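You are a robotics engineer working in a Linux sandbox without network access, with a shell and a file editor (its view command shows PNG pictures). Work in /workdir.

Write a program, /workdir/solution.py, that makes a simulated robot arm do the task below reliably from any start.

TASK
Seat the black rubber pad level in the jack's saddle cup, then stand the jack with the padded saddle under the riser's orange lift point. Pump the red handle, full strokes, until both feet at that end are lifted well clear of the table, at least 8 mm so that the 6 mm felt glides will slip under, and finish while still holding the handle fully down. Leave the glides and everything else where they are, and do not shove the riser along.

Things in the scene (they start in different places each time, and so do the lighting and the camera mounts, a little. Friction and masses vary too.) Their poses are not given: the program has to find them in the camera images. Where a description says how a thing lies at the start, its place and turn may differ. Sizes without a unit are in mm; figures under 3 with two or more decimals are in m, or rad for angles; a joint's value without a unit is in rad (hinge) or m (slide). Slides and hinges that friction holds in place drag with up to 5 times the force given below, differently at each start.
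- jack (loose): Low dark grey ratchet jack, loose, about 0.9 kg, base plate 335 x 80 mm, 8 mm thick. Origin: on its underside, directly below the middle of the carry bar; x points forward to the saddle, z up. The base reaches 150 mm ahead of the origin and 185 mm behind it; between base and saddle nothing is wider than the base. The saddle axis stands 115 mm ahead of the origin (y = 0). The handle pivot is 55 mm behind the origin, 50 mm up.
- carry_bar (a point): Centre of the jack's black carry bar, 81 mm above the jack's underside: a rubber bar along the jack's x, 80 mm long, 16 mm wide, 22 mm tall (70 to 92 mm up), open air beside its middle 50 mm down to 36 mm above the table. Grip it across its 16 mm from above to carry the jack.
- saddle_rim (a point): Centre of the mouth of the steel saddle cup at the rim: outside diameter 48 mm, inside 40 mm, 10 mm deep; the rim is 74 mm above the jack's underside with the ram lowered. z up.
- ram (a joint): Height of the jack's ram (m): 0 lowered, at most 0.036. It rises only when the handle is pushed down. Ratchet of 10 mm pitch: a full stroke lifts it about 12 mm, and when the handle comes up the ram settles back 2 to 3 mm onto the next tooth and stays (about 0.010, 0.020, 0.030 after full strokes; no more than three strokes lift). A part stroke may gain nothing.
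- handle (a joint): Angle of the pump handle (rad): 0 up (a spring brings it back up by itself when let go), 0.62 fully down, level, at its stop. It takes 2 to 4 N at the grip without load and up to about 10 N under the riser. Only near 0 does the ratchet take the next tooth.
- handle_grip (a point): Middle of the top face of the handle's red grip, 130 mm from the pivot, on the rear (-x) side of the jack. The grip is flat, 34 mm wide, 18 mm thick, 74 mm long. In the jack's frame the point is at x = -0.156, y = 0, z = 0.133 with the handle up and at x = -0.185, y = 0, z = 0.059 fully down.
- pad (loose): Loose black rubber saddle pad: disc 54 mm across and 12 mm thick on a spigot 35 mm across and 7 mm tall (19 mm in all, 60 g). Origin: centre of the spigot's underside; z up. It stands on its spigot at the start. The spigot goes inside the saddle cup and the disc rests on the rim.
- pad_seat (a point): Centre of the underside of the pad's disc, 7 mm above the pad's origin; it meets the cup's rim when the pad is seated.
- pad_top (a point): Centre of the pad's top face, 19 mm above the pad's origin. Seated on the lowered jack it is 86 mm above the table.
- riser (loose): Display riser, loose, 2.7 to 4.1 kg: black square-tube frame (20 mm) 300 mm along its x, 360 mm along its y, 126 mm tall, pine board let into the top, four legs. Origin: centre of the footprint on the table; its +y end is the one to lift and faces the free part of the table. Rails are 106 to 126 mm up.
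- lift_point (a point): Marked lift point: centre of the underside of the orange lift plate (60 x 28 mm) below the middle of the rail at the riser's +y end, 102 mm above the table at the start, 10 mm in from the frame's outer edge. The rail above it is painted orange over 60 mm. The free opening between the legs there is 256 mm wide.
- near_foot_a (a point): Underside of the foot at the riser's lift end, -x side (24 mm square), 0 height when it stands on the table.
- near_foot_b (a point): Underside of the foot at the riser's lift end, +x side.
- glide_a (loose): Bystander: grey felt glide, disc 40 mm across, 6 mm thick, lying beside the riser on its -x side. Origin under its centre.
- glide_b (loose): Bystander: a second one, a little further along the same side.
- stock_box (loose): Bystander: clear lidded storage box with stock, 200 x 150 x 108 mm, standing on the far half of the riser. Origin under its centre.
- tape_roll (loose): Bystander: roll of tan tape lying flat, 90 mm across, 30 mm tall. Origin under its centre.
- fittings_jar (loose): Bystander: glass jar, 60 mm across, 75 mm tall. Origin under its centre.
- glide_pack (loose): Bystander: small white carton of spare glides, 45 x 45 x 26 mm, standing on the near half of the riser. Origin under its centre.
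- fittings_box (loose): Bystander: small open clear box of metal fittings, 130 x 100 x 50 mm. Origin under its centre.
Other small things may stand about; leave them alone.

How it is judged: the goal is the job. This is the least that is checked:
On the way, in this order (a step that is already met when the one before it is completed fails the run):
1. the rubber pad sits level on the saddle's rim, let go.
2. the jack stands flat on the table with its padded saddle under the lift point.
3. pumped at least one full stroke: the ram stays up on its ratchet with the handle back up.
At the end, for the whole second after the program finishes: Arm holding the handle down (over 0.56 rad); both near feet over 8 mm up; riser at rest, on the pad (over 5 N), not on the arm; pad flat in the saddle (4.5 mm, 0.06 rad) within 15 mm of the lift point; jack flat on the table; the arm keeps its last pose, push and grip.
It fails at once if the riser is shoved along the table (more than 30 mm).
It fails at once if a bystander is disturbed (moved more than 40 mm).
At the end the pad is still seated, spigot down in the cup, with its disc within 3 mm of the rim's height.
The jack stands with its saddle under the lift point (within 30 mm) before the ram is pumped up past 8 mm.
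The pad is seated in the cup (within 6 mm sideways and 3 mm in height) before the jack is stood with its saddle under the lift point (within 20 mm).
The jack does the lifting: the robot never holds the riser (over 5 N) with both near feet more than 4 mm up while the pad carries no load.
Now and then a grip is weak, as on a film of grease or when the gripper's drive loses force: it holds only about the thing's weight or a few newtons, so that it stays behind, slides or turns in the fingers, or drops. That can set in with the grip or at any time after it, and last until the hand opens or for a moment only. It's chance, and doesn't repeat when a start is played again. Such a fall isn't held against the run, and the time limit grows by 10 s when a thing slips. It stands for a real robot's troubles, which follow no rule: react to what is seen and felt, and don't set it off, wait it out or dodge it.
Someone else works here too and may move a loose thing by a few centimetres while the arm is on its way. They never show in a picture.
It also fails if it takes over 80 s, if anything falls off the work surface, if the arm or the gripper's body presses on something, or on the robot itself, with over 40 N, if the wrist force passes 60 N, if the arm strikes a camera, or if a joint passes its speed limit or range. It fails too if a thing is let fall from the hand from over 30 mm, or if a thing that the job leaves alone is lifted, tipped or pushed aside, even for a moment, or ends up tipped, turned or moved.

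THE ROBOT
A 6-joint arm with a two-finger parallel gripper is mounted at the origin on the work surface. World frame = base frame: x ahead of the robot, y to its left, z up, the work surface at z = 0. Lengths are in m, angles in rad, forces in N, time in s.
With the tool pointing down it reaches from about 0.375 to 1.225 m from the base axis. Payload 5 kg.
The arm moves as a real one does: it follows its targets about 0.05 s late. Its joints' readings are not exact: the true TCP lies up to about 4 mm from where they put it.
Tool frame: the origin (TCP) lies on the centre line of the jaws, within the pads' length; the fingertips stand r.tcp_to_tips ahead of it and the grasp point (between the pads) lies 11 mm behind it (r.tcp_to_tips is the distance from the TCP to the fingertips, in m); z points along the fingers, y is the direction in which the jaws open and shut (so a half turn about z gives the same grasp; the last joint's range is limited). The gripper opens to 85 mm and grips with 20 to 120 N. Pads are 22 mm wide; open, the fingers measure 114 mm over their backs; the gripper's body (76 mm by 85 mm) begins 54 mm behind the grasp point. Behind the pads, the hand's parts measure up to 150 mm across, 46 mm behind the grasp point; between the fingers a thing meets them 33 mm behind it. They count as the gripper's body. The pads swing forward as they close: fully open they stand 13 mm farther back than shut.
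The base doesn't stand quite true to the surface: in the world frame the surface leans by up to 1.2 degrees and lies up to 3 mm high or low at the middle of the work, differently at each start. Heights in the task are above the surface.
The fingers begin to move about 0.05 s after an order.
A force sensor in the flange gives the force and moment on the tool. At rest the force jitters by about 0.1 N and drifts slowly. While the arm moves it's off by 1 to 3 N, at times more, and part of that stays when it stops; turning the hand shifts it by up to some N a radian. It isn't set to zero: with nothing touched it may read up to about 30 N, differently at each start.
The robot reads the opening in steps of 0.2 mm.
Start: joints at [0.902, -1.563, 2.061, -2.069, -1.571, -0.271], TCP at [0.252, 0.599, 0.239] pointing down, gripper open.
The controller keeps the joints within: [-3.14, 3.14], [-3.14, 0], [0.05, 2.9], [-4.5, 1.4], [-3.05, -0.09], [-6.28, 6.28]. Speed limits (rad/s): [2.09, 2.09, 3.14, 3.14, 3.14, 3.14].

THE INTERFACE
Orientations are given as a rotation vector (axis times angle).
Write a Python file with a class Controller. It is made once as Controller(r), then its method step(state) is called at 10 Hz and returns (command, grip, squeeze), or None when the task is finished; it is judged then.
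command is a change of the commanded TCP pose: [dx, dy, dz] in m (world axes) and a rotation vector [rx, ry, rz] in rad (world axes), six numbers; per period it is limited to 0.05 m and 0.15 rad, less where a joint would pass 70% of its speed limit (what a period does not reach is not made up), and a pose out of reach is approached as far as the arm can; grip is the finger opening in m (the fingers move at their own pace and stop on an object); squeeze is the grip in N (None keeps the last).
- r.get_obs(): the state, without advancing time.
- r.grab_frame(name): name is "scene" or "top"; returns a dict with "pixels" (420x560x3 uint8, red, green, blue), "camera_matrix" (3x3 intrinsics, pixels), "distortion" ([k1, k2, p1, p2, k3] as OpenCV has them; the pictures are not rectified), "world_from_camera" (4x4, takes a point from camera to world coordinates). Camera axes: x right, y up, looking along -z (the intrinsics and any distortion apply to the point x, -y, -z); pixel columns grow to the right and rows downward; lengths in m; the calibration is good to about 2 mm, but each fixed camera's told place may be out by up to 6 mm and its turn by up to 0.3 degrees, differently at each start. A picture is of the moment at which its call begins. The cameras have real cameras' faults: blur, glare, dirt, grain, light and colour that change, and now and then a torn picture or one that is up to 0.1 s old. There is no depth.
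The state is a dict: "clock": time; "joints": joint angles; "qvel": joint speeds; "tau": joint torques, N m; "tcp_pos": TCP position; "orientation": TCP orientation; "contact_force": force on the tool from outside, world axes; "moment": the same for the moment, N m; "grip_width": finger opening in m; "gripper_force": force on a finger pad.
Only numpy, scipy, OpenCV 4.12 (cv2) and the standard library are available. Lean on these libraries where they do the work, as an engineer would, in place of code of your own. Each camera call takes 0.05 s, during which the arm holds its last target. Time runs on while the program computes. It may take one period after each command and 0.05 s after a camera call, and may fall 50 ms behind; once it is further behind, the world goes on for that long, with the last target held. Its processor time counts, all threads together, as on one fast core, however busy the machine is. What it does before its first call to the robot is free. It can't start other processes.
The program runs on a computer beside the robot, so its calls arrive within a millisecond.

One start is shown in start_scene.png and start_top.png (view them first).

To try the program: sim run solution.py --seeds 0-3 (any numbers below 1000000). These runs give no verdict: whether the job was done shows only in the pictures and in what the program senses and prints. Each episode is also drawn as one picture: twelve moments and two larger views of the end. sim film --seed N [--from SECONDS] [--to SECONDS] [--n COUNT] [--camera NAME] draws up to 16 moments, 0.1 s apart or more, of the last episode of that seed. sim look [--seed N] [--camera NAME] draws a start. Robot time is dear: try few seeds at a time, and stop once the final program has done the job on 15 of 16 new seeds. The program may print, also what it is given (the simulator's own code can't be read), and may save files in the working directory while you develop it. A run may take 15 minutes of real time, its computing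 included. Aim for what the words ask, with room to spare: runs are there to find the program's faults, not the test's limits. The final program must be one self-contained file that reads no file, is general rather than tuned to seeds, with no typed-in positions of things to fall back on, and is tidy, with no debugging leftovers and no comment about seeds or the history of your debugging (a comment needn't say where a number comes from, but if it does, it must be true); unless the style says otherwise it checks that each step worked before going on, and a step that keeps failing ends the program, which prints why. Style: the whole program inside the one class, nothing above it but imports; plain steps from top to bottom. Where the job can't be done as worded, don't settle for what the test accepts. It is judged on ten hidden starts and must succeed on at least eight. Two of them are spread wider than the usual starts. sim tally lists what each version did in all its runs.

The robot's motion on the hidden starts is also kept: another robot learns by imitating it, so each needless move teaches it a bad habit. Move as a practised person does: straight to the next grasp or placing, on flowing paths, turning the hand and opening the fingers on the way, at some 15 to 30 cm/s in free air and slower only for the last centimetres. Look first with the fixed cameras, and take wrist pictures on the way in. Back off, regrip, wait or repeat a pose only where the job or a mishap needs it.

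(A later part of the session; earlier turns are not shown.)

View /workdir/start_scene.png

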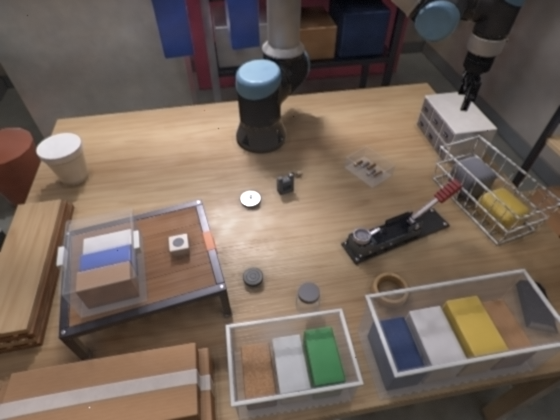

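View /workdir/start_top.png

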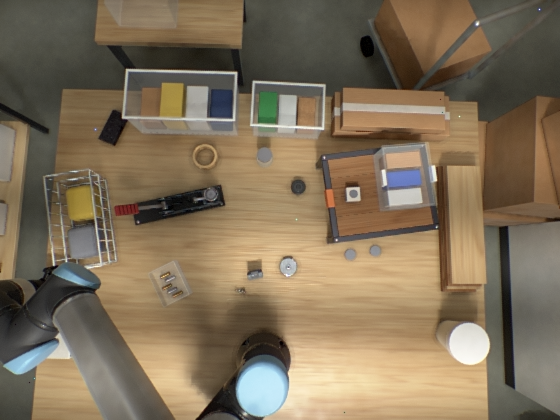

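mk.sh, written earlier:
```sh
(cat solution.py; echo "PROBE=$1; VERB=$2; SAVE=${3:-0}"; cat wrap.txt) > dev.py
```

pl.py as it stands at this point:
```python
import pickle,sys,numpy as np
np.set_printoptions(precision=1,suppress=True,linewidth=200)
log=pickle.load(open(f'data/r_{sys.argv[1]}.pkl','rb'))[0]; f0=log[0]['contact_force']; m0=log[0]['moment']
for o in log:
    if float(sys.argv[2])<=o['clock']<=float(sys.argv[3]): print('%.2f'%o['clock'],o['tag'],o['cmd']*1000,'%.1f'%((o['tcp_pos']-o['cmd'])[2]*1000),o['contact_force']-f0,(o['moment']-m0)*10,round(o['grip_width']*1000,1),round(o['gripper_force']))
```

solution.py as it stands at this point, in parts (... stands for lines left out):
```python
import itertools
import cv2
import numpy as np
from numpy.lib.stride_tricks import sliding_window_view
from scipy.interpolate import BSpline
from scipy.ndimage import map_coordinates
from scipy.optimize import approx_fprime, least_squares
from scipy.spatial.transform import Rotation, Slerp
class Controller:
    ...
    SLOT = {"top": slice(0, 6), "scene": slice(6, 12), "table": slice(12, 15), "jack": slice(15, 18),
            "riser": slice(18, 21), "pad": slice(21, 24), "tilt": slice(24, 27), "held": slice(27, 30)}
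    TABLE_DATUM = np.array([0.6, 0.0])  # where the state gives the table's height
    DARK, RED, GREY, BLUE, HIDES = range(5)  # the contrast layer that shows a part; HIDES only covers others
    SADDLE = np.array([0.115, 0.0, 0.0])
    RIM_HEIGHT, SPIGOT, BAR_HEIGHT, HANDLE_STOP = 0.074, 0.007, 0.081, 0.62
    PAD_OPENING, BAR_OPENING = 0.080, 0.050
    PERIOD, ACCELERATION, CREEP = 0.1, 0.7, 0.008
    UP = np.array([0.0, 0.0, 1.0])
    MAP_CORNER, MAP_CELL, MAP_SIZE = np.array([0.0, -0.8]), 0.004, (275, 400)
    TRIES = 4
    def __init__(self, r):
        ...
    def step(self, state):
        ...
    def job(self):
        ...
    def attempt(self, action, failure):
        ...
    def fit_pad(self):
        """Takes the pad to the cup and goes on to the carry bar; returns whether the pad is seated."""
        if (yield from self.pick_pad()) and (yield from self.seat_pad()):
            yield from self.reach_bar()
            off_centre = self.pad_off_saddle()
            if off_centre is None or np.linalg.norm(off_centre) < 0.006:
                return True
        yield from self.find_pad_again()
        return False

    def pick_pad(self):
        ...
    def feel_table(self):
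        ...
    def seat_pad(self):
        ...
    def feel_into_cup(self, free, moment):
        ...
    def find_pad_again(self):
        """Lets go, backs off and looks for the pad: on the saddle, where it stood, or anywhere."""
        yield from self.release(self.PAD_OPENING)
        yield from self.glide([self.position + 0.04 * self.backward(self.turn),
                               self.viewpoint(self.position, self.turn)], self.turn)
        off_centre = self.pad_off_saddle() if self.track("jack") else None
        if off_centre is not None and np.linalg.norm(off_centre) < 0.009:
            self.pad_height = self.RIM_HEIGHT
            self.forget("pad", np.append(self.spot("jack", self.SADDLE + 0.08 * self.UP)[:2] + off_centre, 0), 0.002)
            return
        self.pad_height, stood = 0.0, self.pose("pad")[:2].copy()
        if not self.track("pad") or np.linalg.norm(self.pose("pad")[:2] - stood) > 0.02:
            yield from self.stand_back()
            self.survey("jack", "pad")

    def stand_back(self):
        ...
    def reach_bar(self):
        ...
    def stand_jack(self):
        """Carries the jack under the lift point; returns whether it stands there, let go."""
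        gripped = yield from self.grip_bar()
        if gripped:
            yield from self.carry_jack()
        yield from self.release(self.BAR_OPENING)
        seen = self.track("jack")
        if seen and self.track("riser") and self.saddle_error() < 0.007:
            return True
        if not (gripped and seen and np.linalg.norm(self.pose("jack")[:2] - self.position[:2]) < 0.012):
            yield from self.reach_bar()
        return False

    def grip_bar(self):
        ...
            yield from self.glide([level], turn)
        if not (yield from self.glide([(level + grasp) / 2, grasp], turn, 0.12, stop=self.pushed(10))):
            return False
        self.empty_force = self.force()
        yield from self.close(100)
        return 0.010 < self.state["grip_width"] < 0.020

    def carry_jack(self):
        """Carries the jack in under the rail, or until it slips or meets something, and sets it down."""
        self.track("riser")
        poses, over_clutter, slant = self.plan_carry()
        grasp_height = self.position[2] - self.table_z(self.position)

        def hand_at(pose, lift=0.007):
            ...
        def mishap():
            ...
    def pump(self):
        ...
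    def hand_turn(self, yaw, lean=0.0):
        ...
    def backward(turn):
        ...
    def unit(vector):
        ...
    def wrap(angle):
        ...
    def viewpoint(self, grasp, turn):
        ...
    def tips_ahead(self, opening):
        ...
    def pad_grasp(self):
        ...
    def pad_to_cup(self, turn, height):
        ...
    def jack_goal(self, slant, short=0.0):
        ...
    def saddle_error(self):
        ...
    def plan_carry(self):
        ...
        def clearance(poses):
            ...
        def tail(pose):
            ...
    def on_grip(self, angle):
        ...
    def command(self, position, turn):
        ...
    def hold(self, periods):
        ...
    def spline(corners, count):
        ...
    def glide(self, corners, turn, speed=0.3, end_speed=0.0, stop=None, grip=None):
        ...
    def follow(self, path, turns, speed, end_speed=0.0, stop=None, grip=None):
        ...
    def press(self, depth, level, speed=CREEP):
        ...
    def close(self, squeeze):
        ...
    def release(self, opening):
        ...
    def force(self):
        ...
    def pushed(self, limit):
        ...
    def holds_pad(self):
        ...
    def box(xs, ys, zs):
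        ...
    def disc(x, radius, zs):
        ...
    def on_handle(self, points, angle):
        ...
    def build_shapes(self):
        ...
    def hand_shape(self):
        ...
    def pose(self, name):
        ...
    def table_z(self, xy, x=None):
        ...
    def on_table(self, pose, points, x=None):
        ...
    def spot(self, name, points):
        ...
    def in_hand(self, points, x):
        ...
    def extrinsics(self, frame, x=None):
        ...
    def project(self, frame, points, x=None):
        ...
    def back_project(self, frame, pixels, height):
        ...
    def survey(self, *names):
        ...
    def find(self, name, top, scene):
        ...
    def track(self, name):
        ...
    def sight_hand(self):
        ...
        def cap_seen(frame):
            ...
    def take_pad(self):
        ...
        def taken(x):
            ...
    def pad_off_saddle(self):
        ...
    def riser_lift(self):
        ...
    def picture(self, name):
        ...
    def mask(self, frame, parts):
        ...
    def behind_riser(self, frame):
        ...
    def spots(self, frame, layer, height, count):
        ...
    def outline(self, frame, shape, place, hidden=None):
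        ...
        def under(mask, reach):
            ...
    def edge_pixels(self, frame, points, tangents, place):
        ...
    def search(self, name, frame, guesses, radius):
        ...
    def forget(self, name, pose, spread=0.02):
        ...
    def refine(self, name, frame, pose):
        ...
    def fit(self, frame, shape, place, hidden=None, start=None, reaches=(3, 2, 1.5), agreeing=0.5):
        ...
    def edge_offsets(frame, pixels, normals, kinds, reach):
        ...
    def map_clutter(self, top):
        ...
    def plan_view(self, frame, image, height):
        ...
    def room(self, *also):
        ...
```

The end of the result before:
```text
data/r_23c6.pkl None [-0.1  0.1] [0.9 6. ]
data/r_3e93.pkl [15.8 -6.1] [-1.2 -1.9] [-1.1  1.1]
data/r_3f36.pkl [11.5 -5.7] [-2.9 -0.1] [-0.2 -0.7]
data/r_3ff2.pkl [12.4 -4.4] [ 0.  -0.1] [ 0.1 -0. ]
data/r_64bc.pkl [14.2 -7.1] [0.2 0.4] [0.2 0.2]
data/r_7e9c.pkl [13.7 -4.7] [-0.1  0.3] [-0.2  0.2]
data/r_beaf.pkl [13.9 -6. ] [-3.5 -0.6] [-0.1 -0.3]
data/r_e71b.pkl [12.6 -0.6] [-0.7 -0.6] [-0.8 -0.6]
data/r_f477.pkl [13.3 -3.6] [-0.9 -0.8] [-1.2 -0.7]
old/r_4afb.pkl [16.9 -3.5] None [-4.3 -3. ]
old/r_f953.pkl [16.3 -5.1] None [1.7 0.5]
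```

```bash
cd /workdir; python3 - <<'E'
s=open('solution.py').read()
s=s.replace("np.linalg.norm(off_centre) < 0.006","np.linalg.norm(off_centre) < 0.007")
s=s.replace("""        if off_centre is not None and np.linalg.norm(off_centre) < 0.009:
""","""        nearer = self.unit(self.scene_eye[:2] - self.position[:2])  # a bare cup's lower outline lies this way
        if off_centre is not None and off_centre @ nearer < 0.007:
""")
open('solution.py','w').write(s)
E
cat > inj.txt <<'E'
Dev=Controller
class Controller(Dev):
    n=0; done=False; t0=None
    def step(s,st):
        o=Dev.step(s,st)
        if o is None: return o
        want={'drop_pad':s.tag=='seat_pad' and s.position[2]>.1,'drop_jack':s.tag=='carry_jack' and s.position[1]<.15}
        if not s.done and any(want.get(f) for f in FAULT): s.n+=1; s.done=s.n>2; return o[0],.062 if 'drop_pad' in FAULT else .025,o[2]
        return o
    def pad_to_cup(s,*a):
        off=np.array([.003,-.003,0])*('miss' in FAULT or ('rim' in FAULT and s.pad_height==0))
        return Dev.pad_to_cup(s,*a)+off
    def feel_into_cup(s,free,m):
        if 'rim' in FAULT and s.pad_height==0:
            yield from s.press(.019,free[2]+3,.012); return False
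        return (yield from Dev.feel_into_cup(s,free,m))
    def sight_hand(s): return False if 'blind' in FAULT else Dev.sight_hand(s)
    def plan_carry(s):
        p=Dev.plan_carry(s); return (p[0],True,p[2]) if 'high' in FAULT else p
E
inj(){ sh mk.sh 0 0 1; (cat dev.py; echo "FAULT=$1"; cat inj.txt) > inj.py; echo "== $1"; sim run inj.py --seeds $2; }
inj "['miss','high']" 0; inj "['rim','drop_jack']" 7; inj "['drop_pad']" 9; inj "['blind']" 11
```

```text
== ['miss','high']
seed 0: ran (24.34 s, 0.44 s of it while the program computed)
  peaks (forces smoothed over 0.04 s; joint_speed as a share of its limit): {'wrist_N': 17.24, 'joint_speed': 0.34}
  printed:
    7.7 pad depth -1.4 True lean 0.00
    9.0 pad depth -8.0 True lean 0.00
    10.3 off saddle [ 1.9 -0. ] frame 8
    23.0 lift 0.014 saddle err 1.9
    key 968c presses [5.6 4.  4.  4. ] last force [-5.6  3.6 14.7]
seed 0 drawn, picture: /workdir/pics/film_37_0.png
1 run
== ['rim','drop_jack']
seed 7: ran (32.73 s, 0.38 s of it while the program computed)
  peaks (forces smoothed over 0.04 s; joint_speed as a share of its limit): {'wrist_N': 19.41, 'joint_speed': 0.4}
  printed:
    7.0 pad depth 2.2 True lean 0.00
    7.0 seat_pad FAILED
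    7.0 find_pad_again
    8.1 off saddle [-1.2 -0. ] frame 8
    8.1 fit_pad FAILED
    10.1 seat_pad FAILED
    10.1 find_pad_again
    11.2 off saddle [-1.4 -0.7] frame 10
    11.2 fit_pad FAILED
    15.1 pad depth -1.4 True lean 0.00
    16.0 pad depth -0.8 True lean 0.00
    17.2 off saddle [1.4 0.9] frame 13
    19.3 track jack True [ 0.8  3.2 -2.6] frame 15 1
    19.4 stand_jack FAILED
    20.7 track jack True [ 0.9  4.2 -5. ] frame 18 1
    20.7 stand_jack FAILED
    31.4 lift 0.014 saddle err 0.9
    key e550 presses [0.  0.  7.2 4.  4.  4. ] last force [-4.   4.5 14.6]
seed 7 drawn, picture: /workdir/pics/film_38_7.png
1 run
== ['drop_pad']
seed 9: ran (27.21 s, 1.21 s of it while the program computed)
  peaks (forces smoothed over 0.04 s; joint_speed as a share of its limit): {'wrist_N': 9.28, 'joint_speed': 0.35}; upsets: ['pad was moved 22 mm at 3.2 s']
  printed:
    0.5 survey frames 0 4
    4.0 track pad True [-19.  -11.2 -46.4] frame 6 1
    6.1 seat_pad FAILED
    6.1 find_pad_again
    7.0 off saddle None frame 9
    7.1 track pad True [25.5 33.7 17.2] frame 10 1
    7.1 stand_back
    9.2 survey frames 11 2
    9.2 fit_pad FAILED
    13.4 seat_pad FAILED
    13.4 find_pad_again
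    14.5 off saddle None frame 16
    14.5 fit_pad FAILED
    17.5 seat_pad FAILED
    17.5 find_pad_again
    18.4 off saddle None frame 21
    18.5 track pad True [66.6 41.   1.8] frame 22 1
    18.5 stand_back
    20.5 survey frames 23 2
    20.5 fit_pad FAILED
    24.8 seat_pad FAILED
    24.8 find_pad_again
    25.8 off saddle None frame 28
    25.9 fit_pad FAILED
    Stopped: the pad could not be seated in the saddle
    key db3f presses [] last force [-0.4  1.5 -0.2]
seed 9 drawn, picture: /workdir/pics/film_39_9.png
1 run
== ['blind']
seed 11: ran (3.06 s, 1.36 s of it while the program computed)
  peaks (forces smoothed over 0.04 s; joint_speed as a share of its limit): {'wrist_N': 0.04, 'joint_speed': 0.0}
  printed:
    Stopped: the riser is not to be seen
    key 68aa presses [] last force [0. 0. 0.]
1 run
```

View /workdir/pics/film_39_9.png

```bash
cd /workdir; python3 pl.py db3f 5 6.3; echo; python3 pl.py db3f 12 13.6; echo; python3 pl.py db3f 16.3 17.7; echo;  python3 pl.py e550 8.2 10.3; echo; python3 pl.py e550 12 16.1; echo;  python3 pl.py e550 18.2 21.2
cat > t6.py <<'E'
exec(open('sh.py').read().split('ims=[]')[0])
class C(Controller):
    def search(s,n,f,g,rad):
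        o=Controller.search(s,n,f,g,rad)
        if n==NAME and o[0]>.2: print(' search',f['name'],len(g),round(o[0],2),o[1]*1000)
        return o
    def refine(s,*a):
        ok=Controller.refine(s,*a); print(' refine',a[0],ok); return ok
NAME=sys.argv[2]
log,calls,truth,xe=pickle.load(open(f'data/r_{sys.argv[1]}.pkl','rb')); r=R(); r.o=calls[0][1]; c=C(r); fr=[]
for i in(0,1): r.f=calls[i][2]; fr.append(c.picture(calls[i][0]))
for n in('riser','jack','pad'): c.find(n,*fr)
for f in fr: print(c.spots(f,c.RED,.126,8)*1000)
cv2.imwrite('z.png',np.vstack([np.hstack([f['pixels'][:,:,::-1] for f in fr]),np.hstack([cv2.cvtColor(np.uint8(np.clip(f['layers'][1]*200,0,255)),cv2.COLOR_GRAY2BGR) for f in fr])]))
E
python3 t6.py 68aa riser
```

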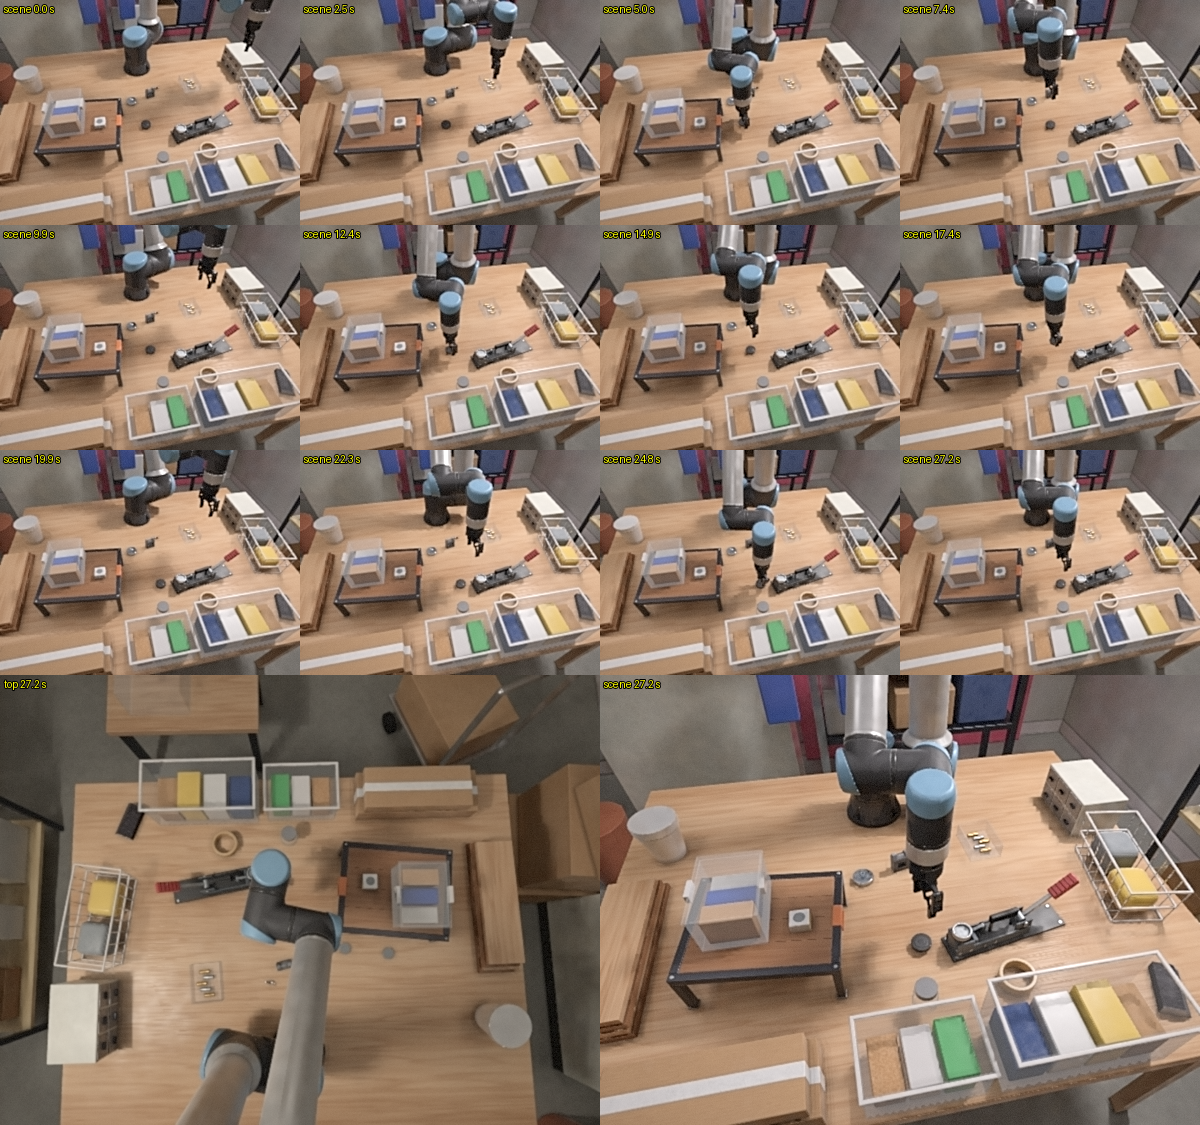

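```text
5.03 pick_pad [498.5 -37.5   9.7] 1.0 [-0.3  1.5 -0.4] [ 0.6  0.7 -1.1] 79.9 0
5.13 pick_pad [498.5 -37.5   9.7] -0.2 [-0.6  2.4 -0.3] [ 0.6  0.6 -1.1] 74.4 0
5.23 pick_pad [498.5 -37.5   9.7] -0.0 [-0.2  2.2 -0.4] [ 0.6  0.6 -1. ] 60.3 0
5.33 pick_pad [498.5 -37.5   9.7] 0.2 [-1.6  2.7  6. ] [ 2.4  5.2 -0.9] 52.7 30
5.43 pick_pad [498.5 -37.5   9.7] 0.2 [-1.1  2.4  4.8] [ 1.9  3.9 -1. ] 52.7 30
5.58 seat_pad [498.6 -37.4  14.2] -2.2 [-0.1  2.3 -1. ] [ 0.6  0.5 -1. ] 52.7 31
5.68 seat_pad [498.9 -37.1  23.8] -4.7 [ 0.4  0.8 -2. ] [ 0.7  0.5 -0.9] 52.7 32
5.78 seat_pad [500.1 -35.4  41. ] -8.3 [ 0.1  0.9 -1.7] [ 0.5  0.4 -1. ] 52.7 32
5.88 seat_pad [503.6 -30.4  64.6] -11.2 [ 0.5  2.1 -2.3] [ 0.4  0.2 -0.9] 52.7 32
5.98 seat_pad [510.2 -20.7  87. ] -10.4 [ 0.7  1.7 -1.1] [ 0.3  0.2 -1. ] 52.7 32
6.08 seat_pad [519.4  -7.2 103.5] -7.3 [ 0.6  1.3 -0.2] [ 0.1  0.6 -0.9] 58.6 0
6.18 find_pad_again [519.4  -7.2 103.5] 1.0 [-0.1  2.2 -0.2] [ 1.5 -0.3 -1.1] 67.9 0
6.28 find_pad_again [519.4  -7.2 106.4] -1.2 [-0.1  1.5 -1.2] [ 0.9  0.7 -0.9] 79.7 0

12.07 pick_pad [522.8  -3.5  42.4] 7.6 [-0.3  2.  -0.3] [ 0.6  0.1 -1. ] 79.9 0
12.18 pick_pad [523.4  -3.7  31.7] 4.6 [ 0.4  1.7 -0.6] [ 0.6  0.4 -1. ] 79.9 0
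12.28 pick_pad [523.3  -3.7  25. ] 2.7 [ 0.3  1.4 -0.6] [ 0.6  0.6 -0.9] 79.9 0
12.38 pick_pad [523.3  -3.7  18.4] 2.9 [-0.   2.8  0.3] [ 0.6  0.5 -0.9] 79.9 0
12.47 pick_pad [523.2  -3.8  12.1] 2.8 [-0.8  2.8  0.2] [ 0.7  0.5 -1.1] 79.9 0
12.57 pick_pad [523.2  -3.8   9.7] 0.9 [ 0.5  2.  -0.3] [ 0.5  0.6 -1. ] 79.9 0
12.68 pick_pad [523.2  -3.8   9.7] -0.2 [-0.5  1.8 -0. ] [ 0.5  0.7 -0.9] 74.4 0
12.78 pick_pad [523.2  -3.8   9.7] -0.1 [-0.3  1.5  0.1] [ 0.7  0.6 -1. ] 60.3 0
12.88 pick_pad [523.2  -3.8   9.7] 0.2 [-1.6  2.1  6.1] [ 1.8  6.1 -1. ] 52.7 30
12.97 pick_pad [523.2  -3.8   9.7] 0.2 [-1.5  2.1  5.3] [ 1.6  4.9 -1.1] 52.7 30
13.12 seat_pad [523.3  -3.7  13.8] -2.1 [-0.2  1.4 -0.7] [ 0.7  0.7 -0.9] 53.7 4
13.22 seat_pad [523.5  -3.5  21.9] -3.9 [-0.6  0.5 -1.4] [ 0.6  0.7 -1.1] 53.7 2
13.32 seat_pad [524.2  -2.5  37. ] -7.2 [-0.3  1.5 -0.5] [ 0.8  0.4 -1.1] 48.8 0
13.43 seat_pad [526.3   0.5  57.9] -9.9 [-0.6  1.9 -0.5] [ 0.6  0.4 -1. ] 33.2 0
13.53 find_pad_again [526.3   0.5  57.9] 0.9 [0.3 1.8 0.6] [ 0.8  0.1 -1. ] 31.2 0

16.32 pick_pad [523.4  -3.6   9.7] 0.9 [-0.5  1.8 -0.5] [ 0.6  0.6 -1. ] 79.9 0
16.43 pick_pad [523.4  -3.6   9.7] -0.2 [-0.6  1.4  0.3] [ 0.6  0.7 -1. ] 74.4 0
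16.52 pick_pad [523.4  -3.6   9.7] -0.1 [-0.4  1.5  0.2] [ 0.6  0.5 -1. ] 60.3 0
16.62 pick_pad [523.4  -3.6   9.7] 0.2 [-1.6  1.9  7. ] [ 2.4  5.9 -1. ] 52.7 30
16.73 pick_pad [523.4  -3.6   9.7] 0.2 [-1.5  1.7  5.9] [ 1.8  4.4 -0.9] 52.7 30
16.88 seat_pad [523.4  -3.5  13.8] -2.1 [-0.   1.4 -2. ] [ 0.8  0.6 -0.9] 52.7 32
16.98 seat_pad [523.6  -3.3  21.9] -3.9 [-0.6  1.3 -2.4] [ 0.8  0.5 -1.1] 52.9 26
17.07 seat_pad [524.4  -2.3  37. ] -7.3 [-0.3  0.8 -2.4] [ 0.7  0.4 -1. ] 52.9 24
17.18 seat_pad [526.5   0.6  57.9] -10.0 [ 0.1  2.4 -1.9] [ 0.6  0.2 -0.9] 52.9 24
17.27 seat_pad [531.1   7.5  81.8] -11.2 [-0.7  1.6 -1.2] [ 0.2  0.3 -0.9] 52.9 24
17.38 seat_pad [537.8  17.5  99.9] -8.1 [ 0.1  1.6 -0.8] [ 0.3  0.4 -1.1] 52.9 24
17.48 seat_pad [546.2  30.2 112.5] -5.3 [-0.1  1.9  0.4] [ 0.1  0.6 -1. ] 58.8 0
17.57 find_pad_again [546.2  30.2 112.5] 0.9 [-0.2  1.8  0. ] [ 1.4 -0.1 -1. ] 67.9 0
17.68 find_pad_again [546.2  30.2 115.4] -1.3 [-0.4  1.4 -0.5] [ 0.6  0.6 -0.9] 79.7 0

8.23 pick_pad [534.9 158.7 174.9] 0.7 [-1.2  0.8 -0.6] [-0.3  0.4  1.3] 79.9 0
8.33 pick_pad [532.7 159.4 173.6] 0.6 [-1.6  1.2  0.2] [-0.3  0.8  1.1] 79.9 0
8.43 pick_pad [532.7 159.4 173.6] -0.1 [-2.3  1.5  0.5] [-0.3  0.9  1.2] 79.9 0
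8.53 pick_pad [535.  158.2 171.8] 0.9 [-2.1  1.1  1. ] [-0.   0.9  1.2] 79.9 0
8.63 pick_pad [541.4 154.8 165.7] 3.0 [-2.   1.4  0.6] [0.1 1.1 1.3] 79.9 0
8.73 pick_pad [550.9 149.9 154.1] 5.7 [-2.5  0.9  0.6] [0. 1. 1.] 79.9 0
8.83 pick_pad [559.3 145.6 137.7] 7.9 [-2.   1.9  0.8] [-0.1  0.7  1.2] 79.9 0
8.93 pick_pad [563.2 143.7 121.4] 7.5 [-2.   1.4  0.6] [-0.1  0.7  1.1] 79.9 0
9.03 pick_pad [564.  143.5 110.6] 4.6 [-2.1  1.9  0.4] [-0.3  0.7  1.2] 79.9 0
9.13 pick_pad [564.  143.6 104. ] 2.7 [-1.7  1.2 -0. ] [-0.2  0.9  1.1] 79.9 0
9.23 pick_pad [564.1 143.7  97.4] 2.9 [-2.1  1.7 -0.3] [-0.3  0.7  1.2] 79.9 0
9.33 pick_pad [564.1 143.8  91.1] 2.8 [-2.   1.1 -0.2] [-0.1  0.8  1.1] 79.9 0
9.43 pick_pad [564.1 143.8  88.7] 0.9 [-3.   1.6 -0.1] [-0.   1.   1.2] 79.9 0
9.53 pick_pad [564.1 143.8  88.7] -0.2 [-2.5  2.2  0.6] [-0.1  0.9  1.2] 74.4 0
9.63 pick_pad [564.1 143.8  88.7] -0.1 [-2.5  2.1  1.1] [-0.   0.9  1.1] 60.3 0
9.73 pick_pad [564.1 143.8  88.7] 0.3 [-3.3  1.8  5.4] [0.3 3.5 1.3] 52.5 30
9.83 pick_pad [564.1 143.8  88.7] 0.3 [-3.3  1.6  5.1] [0.3 2.4 1.3] 52.5 30
9.93 seat_pad [564.1 143.8  91.5] -1.4 [-2.   0.9 -0.7] [-0.3  0.6  1.1] 52.3 31
10.03 seat_pad [564.1 143.7  99.9] -4.1 [-2.5  1.8 -0.8] [-0.   0.8  1.2] 53.7 2
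10.13 seat_pad [564.1 143.6 113.4] -6.5 [-1.6  2.  -1.3] [-0.1  0.6  1.1] 42.4 0
10.23 find_pad_again [564.1 143.6 113.4] 0.6 [-2.   1.8  0.1] [-0.1  0.5  1.2] 40.6 0

12.03 pick_pad [550.9 149.1 154.2] 5.7 [-2.7  2.1 -0. ] [0.  0.9 1.1] 79.9 0
12.13 pick_pad [559.2 144.9 137.7] 7.9 [-2.1  2.4  1.3] [-0.2  0.6  1.1] 79.9 0
12.23 pick_pad [563.2 143.  121.4] 7.5 [-1.2  1.8  0.4] [-0.5  0.4  1.1] 79.9 0
12.33 pick_pad [563.9 142.8 110.7] 4.6 [-1.8  2.1  0.2] [-0.1  0.8  1.2] 79.9 0
12.43 pick_pad [564.  142.9 104. ] 2.7 [-3.   1.5  0.2] [0.  0.9 1.2] 79.9 0
12.53 pick_pad [564.  143.   97.4] 2.9 [-2.1  1.4  0.6] [-0.2  0.8  1.2] 79.9 0
12.63 pick_pad [564.  143.   91.1] 2.8 [-1.6  2.3  0. ] [0.1 0.7 1.1] 79.9 0
12.73 pick_pad [564.1 143.1  88.7] 0.9 [-2.3  2.   0.2] [0.1 1.1 1.1] 79.9 0
12.83 pick_pad [564.1 143.1  88.7] -0.2 [-1.9  1.5  0.4] [-0.1  0.8  1. ] 74.4 0
12.93 pick_pad [564.1 143.1  88.7] -0.1 [-2.1  1.8  0.4] [-0.   0.8  1. ] 60.3 0
13.03 pick_pad [564.1 143.1  88.7] 0.3 [-2.7  2.1  4.8] [0.  3.4 1.1] 52.5 31
13.13 pick_pad [564.1 143.1  88.7] 0.3 [-2.4  1.8  5. ] [0.1 2.2 1.1] 52.5 31
13.23 seat_pad [564.  143.   91.5] -1.4 [-1.9  2.  -1.1] [-0.1 -0.9  1.2] 52.3 31
13.33 seat_pad [564.  142.9  99.9] -4.1 [-2.4  0.9 -1.4] [-0.3  1.   1.1] 52.3 31
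13.43 seat_pad [564.  142.9 113.4] -6.5 [-1.8  0.5 -1.1] [-0.2  0.7  1.1] 52.3 31
13.53 seat_pad [564.2 143.  123.9] -4.7 [-1.9  0.6 -0.9] [-0.1  0.6  1.3] 52.3 32
13.63 seat_pad [564.6 143.3 128.7] -1.9 [-2.3  1.4  0.1] [-0.1  0.9  1.1] 52.3 32
13.73 seat_pad [565.4 143.9 127.1] 1.2 [-2.7  1.  -0.7] [-0.3  0.9  1.2] 52.3 32
13.83 seat_pad [565.8 144.3 119.4] 3.9 [-2.   1.3  0.3] [-0.1  0.7  1.2] 52.3 32
13.93 seat_pad [565.9 144.4 114. ] 2.5 [-2.2  1.4 -1.5] [-0.1  0.8  1.1] 52.3 31
14.08 seat_pad [566.  144.5 111.7] 0.9 [-1.7  1.7 -0.7] [-0.2  0.6  1.1] 52.3 32
14.18 seat_pad [566.  144.6 105.3] 3.1 [-2.6  0.8  0.7] [-0.4  1.   1.1] 52.3 32
14.28 seat_pad [566.  144.6  98.7] 3.1 [-2.4  2.1  0.1] [-0.2  1.   1.1] 52.3 31
14.38 seat_pad [566.  144.6  96. ] 1.0 [-2.1  1.4 -1.2] [-0.3  0.9  1.3] 52.3 31
14.48 seat_pad/press [566.  144.6  94.8] 0.4 [-2.3  1.4 -0.7] [-0.1  0.8  1.1] 52.3 32
14.58 seat_pad/press [566.  144.6  93.6] 0.5 [-2.1  1.1 -0.5] [-0.4  0.7  1.2] 52.3 32
14.68 seat_pad/press [566.  144.6  92.4] 0.5 [-2.3  1.2 -1. ] [-0.4  0.9  1.2] 52.3 32
14.78 seat_pad/press [566.  144.6  91.2] 0.5 [-2.3  0.9 -0.5] [-0.3  0.8  1.3] 52.3 32
14.88 seat_pad/press [566.  144.6  90. ] 0.5 [-1.9  0.8 -0.1] [-0.3  0.8  1.2] 52.3 32
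14.98 seat_pad/press [566.  144.6  88.8] 0.5 [-1.7  0.6 -0.5] [-0.4  0.7  1.3] 52.3 32
15.08 seat_pad/press [566.  144.6  87.6] 1.1 [-5.5  1.1 21. ] [ 0.5 12.5  1.4] 52.3 33
15.18 seat_pad [566.  144.6  89.1] -0.0 [-1.6  1.2  1.2] [-0.4 -0.1  1.1] 52.3 32
15.28 seat_pad [565.2 144.6  89.4] -0.1 [-2.   1.  -0.2] [-0.3  0.8  1.1] 52.3 31
15.38 seat_pad [564.4 144.5  89.8] -0.2 [-2.1  1.1 -0. ] [-0.3  0.9  1.2] 52.3 31
15.48 seat_pad [563.6 144.4  90.2] -0.1 [-0.7  0.5 -0.5] [-2.  -2.6  1. ] 52.3 31
15.58 seat_pad [564.8 144.5  90.4] -0.1 [-2.7  1.6 -0.7] [-0.1  1.   1.1] 52.3 31
15.68 seat_pad [566.  144.6  90.6] -0.1 [-2.2  1.3 -0.4] [-0.2  0.8  1.2] 52.3 31
15.78 seat_pad/press [566.  144.6  89.8] 0.4 [-2.1  1.5 -0.4] [-0.2  0.8  1.2] 52.3 31
15.88 seat_pad/press [566.  144.6  89. ] 0.3 [-2.6  1.9 -0.3] [-0.   1.   1.2] 52.3 31
15.98 seat_pad/press [566.  144.6  88.2] 0.7 [-4.7  1.2 13. ] [0.2 8.2 1.3] 52.3 33
16.08 seat_pad [566.  144.6  88.2] 0.3 [-2.8  1.1  0.7] [-0.2  1.3  1.2] 58.2 0

18.28 grip_bar [518.8 249.8  77.6] 0.2 [-2.3  1.3  2.9] [0.3 0.1 2. ] 14.1 97
18.43 carry_jack [518.8 249.8  80. ] -1.6 [-2.8  1.3 -9.4] [0.3 2.  1.1] 14.1 97
18.53 carry_jack [518.7 249.7  84.6] -2.9 [-1.7  1.9 -9.1] [0.6 1.  1.2] 14.1 97
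18.63 carry_jack [520.2 242.4  84.5] -0.4 [-1.9  2.6 -9.1] [2.4 0.8 1.2] 14.1 98
18.73 carry_jack [522.4 231.4  84.3] -0.5 [-2.4  2.4 -9.5] [1.7 1.5 1.3] 14.1 98
18.83 carry_jack [525.6 213.4  84.1] -0.5 [-0.5  2.7 -8. ] [2.1 1.  1.2] 14.1 98
18.93 carry_jack [528.4 192.9  83.9] -0.5 [-2.2  2.8 -8.2] [1.3 0.8 1.1] 14.1 98
19.03 carry_jack [530.  172.6  83.6] -0.5 [-0.7  2.1 -9.9] [0.6 0.4 1.2] 14.1 98
19.13 carry_jack [529.5 153.4  83.4] -0.5 [  1.1   1.5 -10. ] [ 0.7 -0.   1.1] 14.1 98
19.23 carry_jack [529.6 133.8  83.1] -0.3 [-1.8  1.7  1.1] [0.2 0.5 1. ] 20.1 0
19.33 stand_jack [529.6 133.8  83.1] -0.1 [-1.1  0.6 -0.2] [-1.2  0.6  0.8] 31.0 0
19.53 grip_bar [529.7 134.7  81.7] 0.7 [-1.5  1.9 -0.2] [-0.1  0.6  1.1] 50.0 0
19.63 grip_bar [529.8 136.   77.9] 1.9 [-2.   1.6  0.3] [-0.1  0.9  0.9] 50.0 0
19.73 grip_bar [529.8 136.1  76.2] 0.7 [-1.3  1.6 -0.1] [0.  0.9 1. ] 50.0 0
19.83 grip_bar [529.8 136.1  76.2] -0.1 [-1.7  1.6 -0. ] [-0.1  0.7  1. ] 44.1 0
19.93 grip_bar [529.8 136.1  76.2] -0.0 [-1.5  1.1 -0.1] [-0.2  0.7  0.9] 29.3 0
20.03 grip_bar [529.8 136.1  76.2] -0.0 [-6.6  3.   8. ] [ 4.4 16.8  3. ] 14.8 67
20.13 grip_bar [529.8 136.1  76.2] 0.2 [-1.6  1.3  3.3] [0.4 1.1 1.7] 14.1 97
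20.28 carry_jack [529.8 136.1  78.6] -1.4 [-0.8  1.3 -0.2] [-0.2  0.5  1. ] 20.1 0
20.38 carry_jack [529.7 136.1  83.2] -2.2 [-1.8  1.  -0.2] [-0.3  0.7  1.1] 25.0 0
20.48 carry_jack [530.7 131.   83.2] 0.2 [-2.3  1.6  0.7] [0.3 0.8 1. ] 19.1 0
20.58 stand_jack [530.7 131.   83.2] 0.1 [-1.9  1.3  0.2] [-0.3  0.8  1. ] 19.7 0
20.68 stand_jack [530.7 131.   83.2] 0.0 [-1.9  1.5  0.9] [-0.2  1.   1. ] 34.4 0
20.88 grip_bar [530.9 132.1  81.8] 0.7 [-1.7  1.4  0.7] [-0.3  0.7  1.1] 50.0 0
20.98 grip_bar [531.1 134.1  78. ] 1.9 [-1.6  1.2  0.8] [-0.2  0.7  1. ] 50.0 0
21.08 grip_bar [531.1 134.3  76.2] 0.7 [-1.9  1.3 -0.2] [0.  1.  1.1] 50.0 0
21.18 grip_bar [531.1 134.3  76.2] -0.1 [-2.2  0.8  0.6] [-0.2  0.9  0.9] 44.1 0
 refine jack True
 refine jack True
 refine pad True
 refine pad True
[[414.5 410.3 120.9]
 [315.1 697.7 117.9]
 [893.1  92.7 121.6]
 [ -1.5 695.6 120.2]
 [219.4 774.  117.6]
 [365.2 697.3 117.5]
 [301.7 563.  119.7]
 [523.9 175.3 123.2]]
[[-223.7  512.3  124.1]
 [-221.2  412.9  125.4]
 [-459.7  643.5  124.1]
 [-818.  -220.   137.9]
 [-411.4 -192.5  134.7]
 [ 551.  -177.4  127.6]
 [ 888.2   53.3  122.2]
 [-569.2  413.9  127.9]]
```

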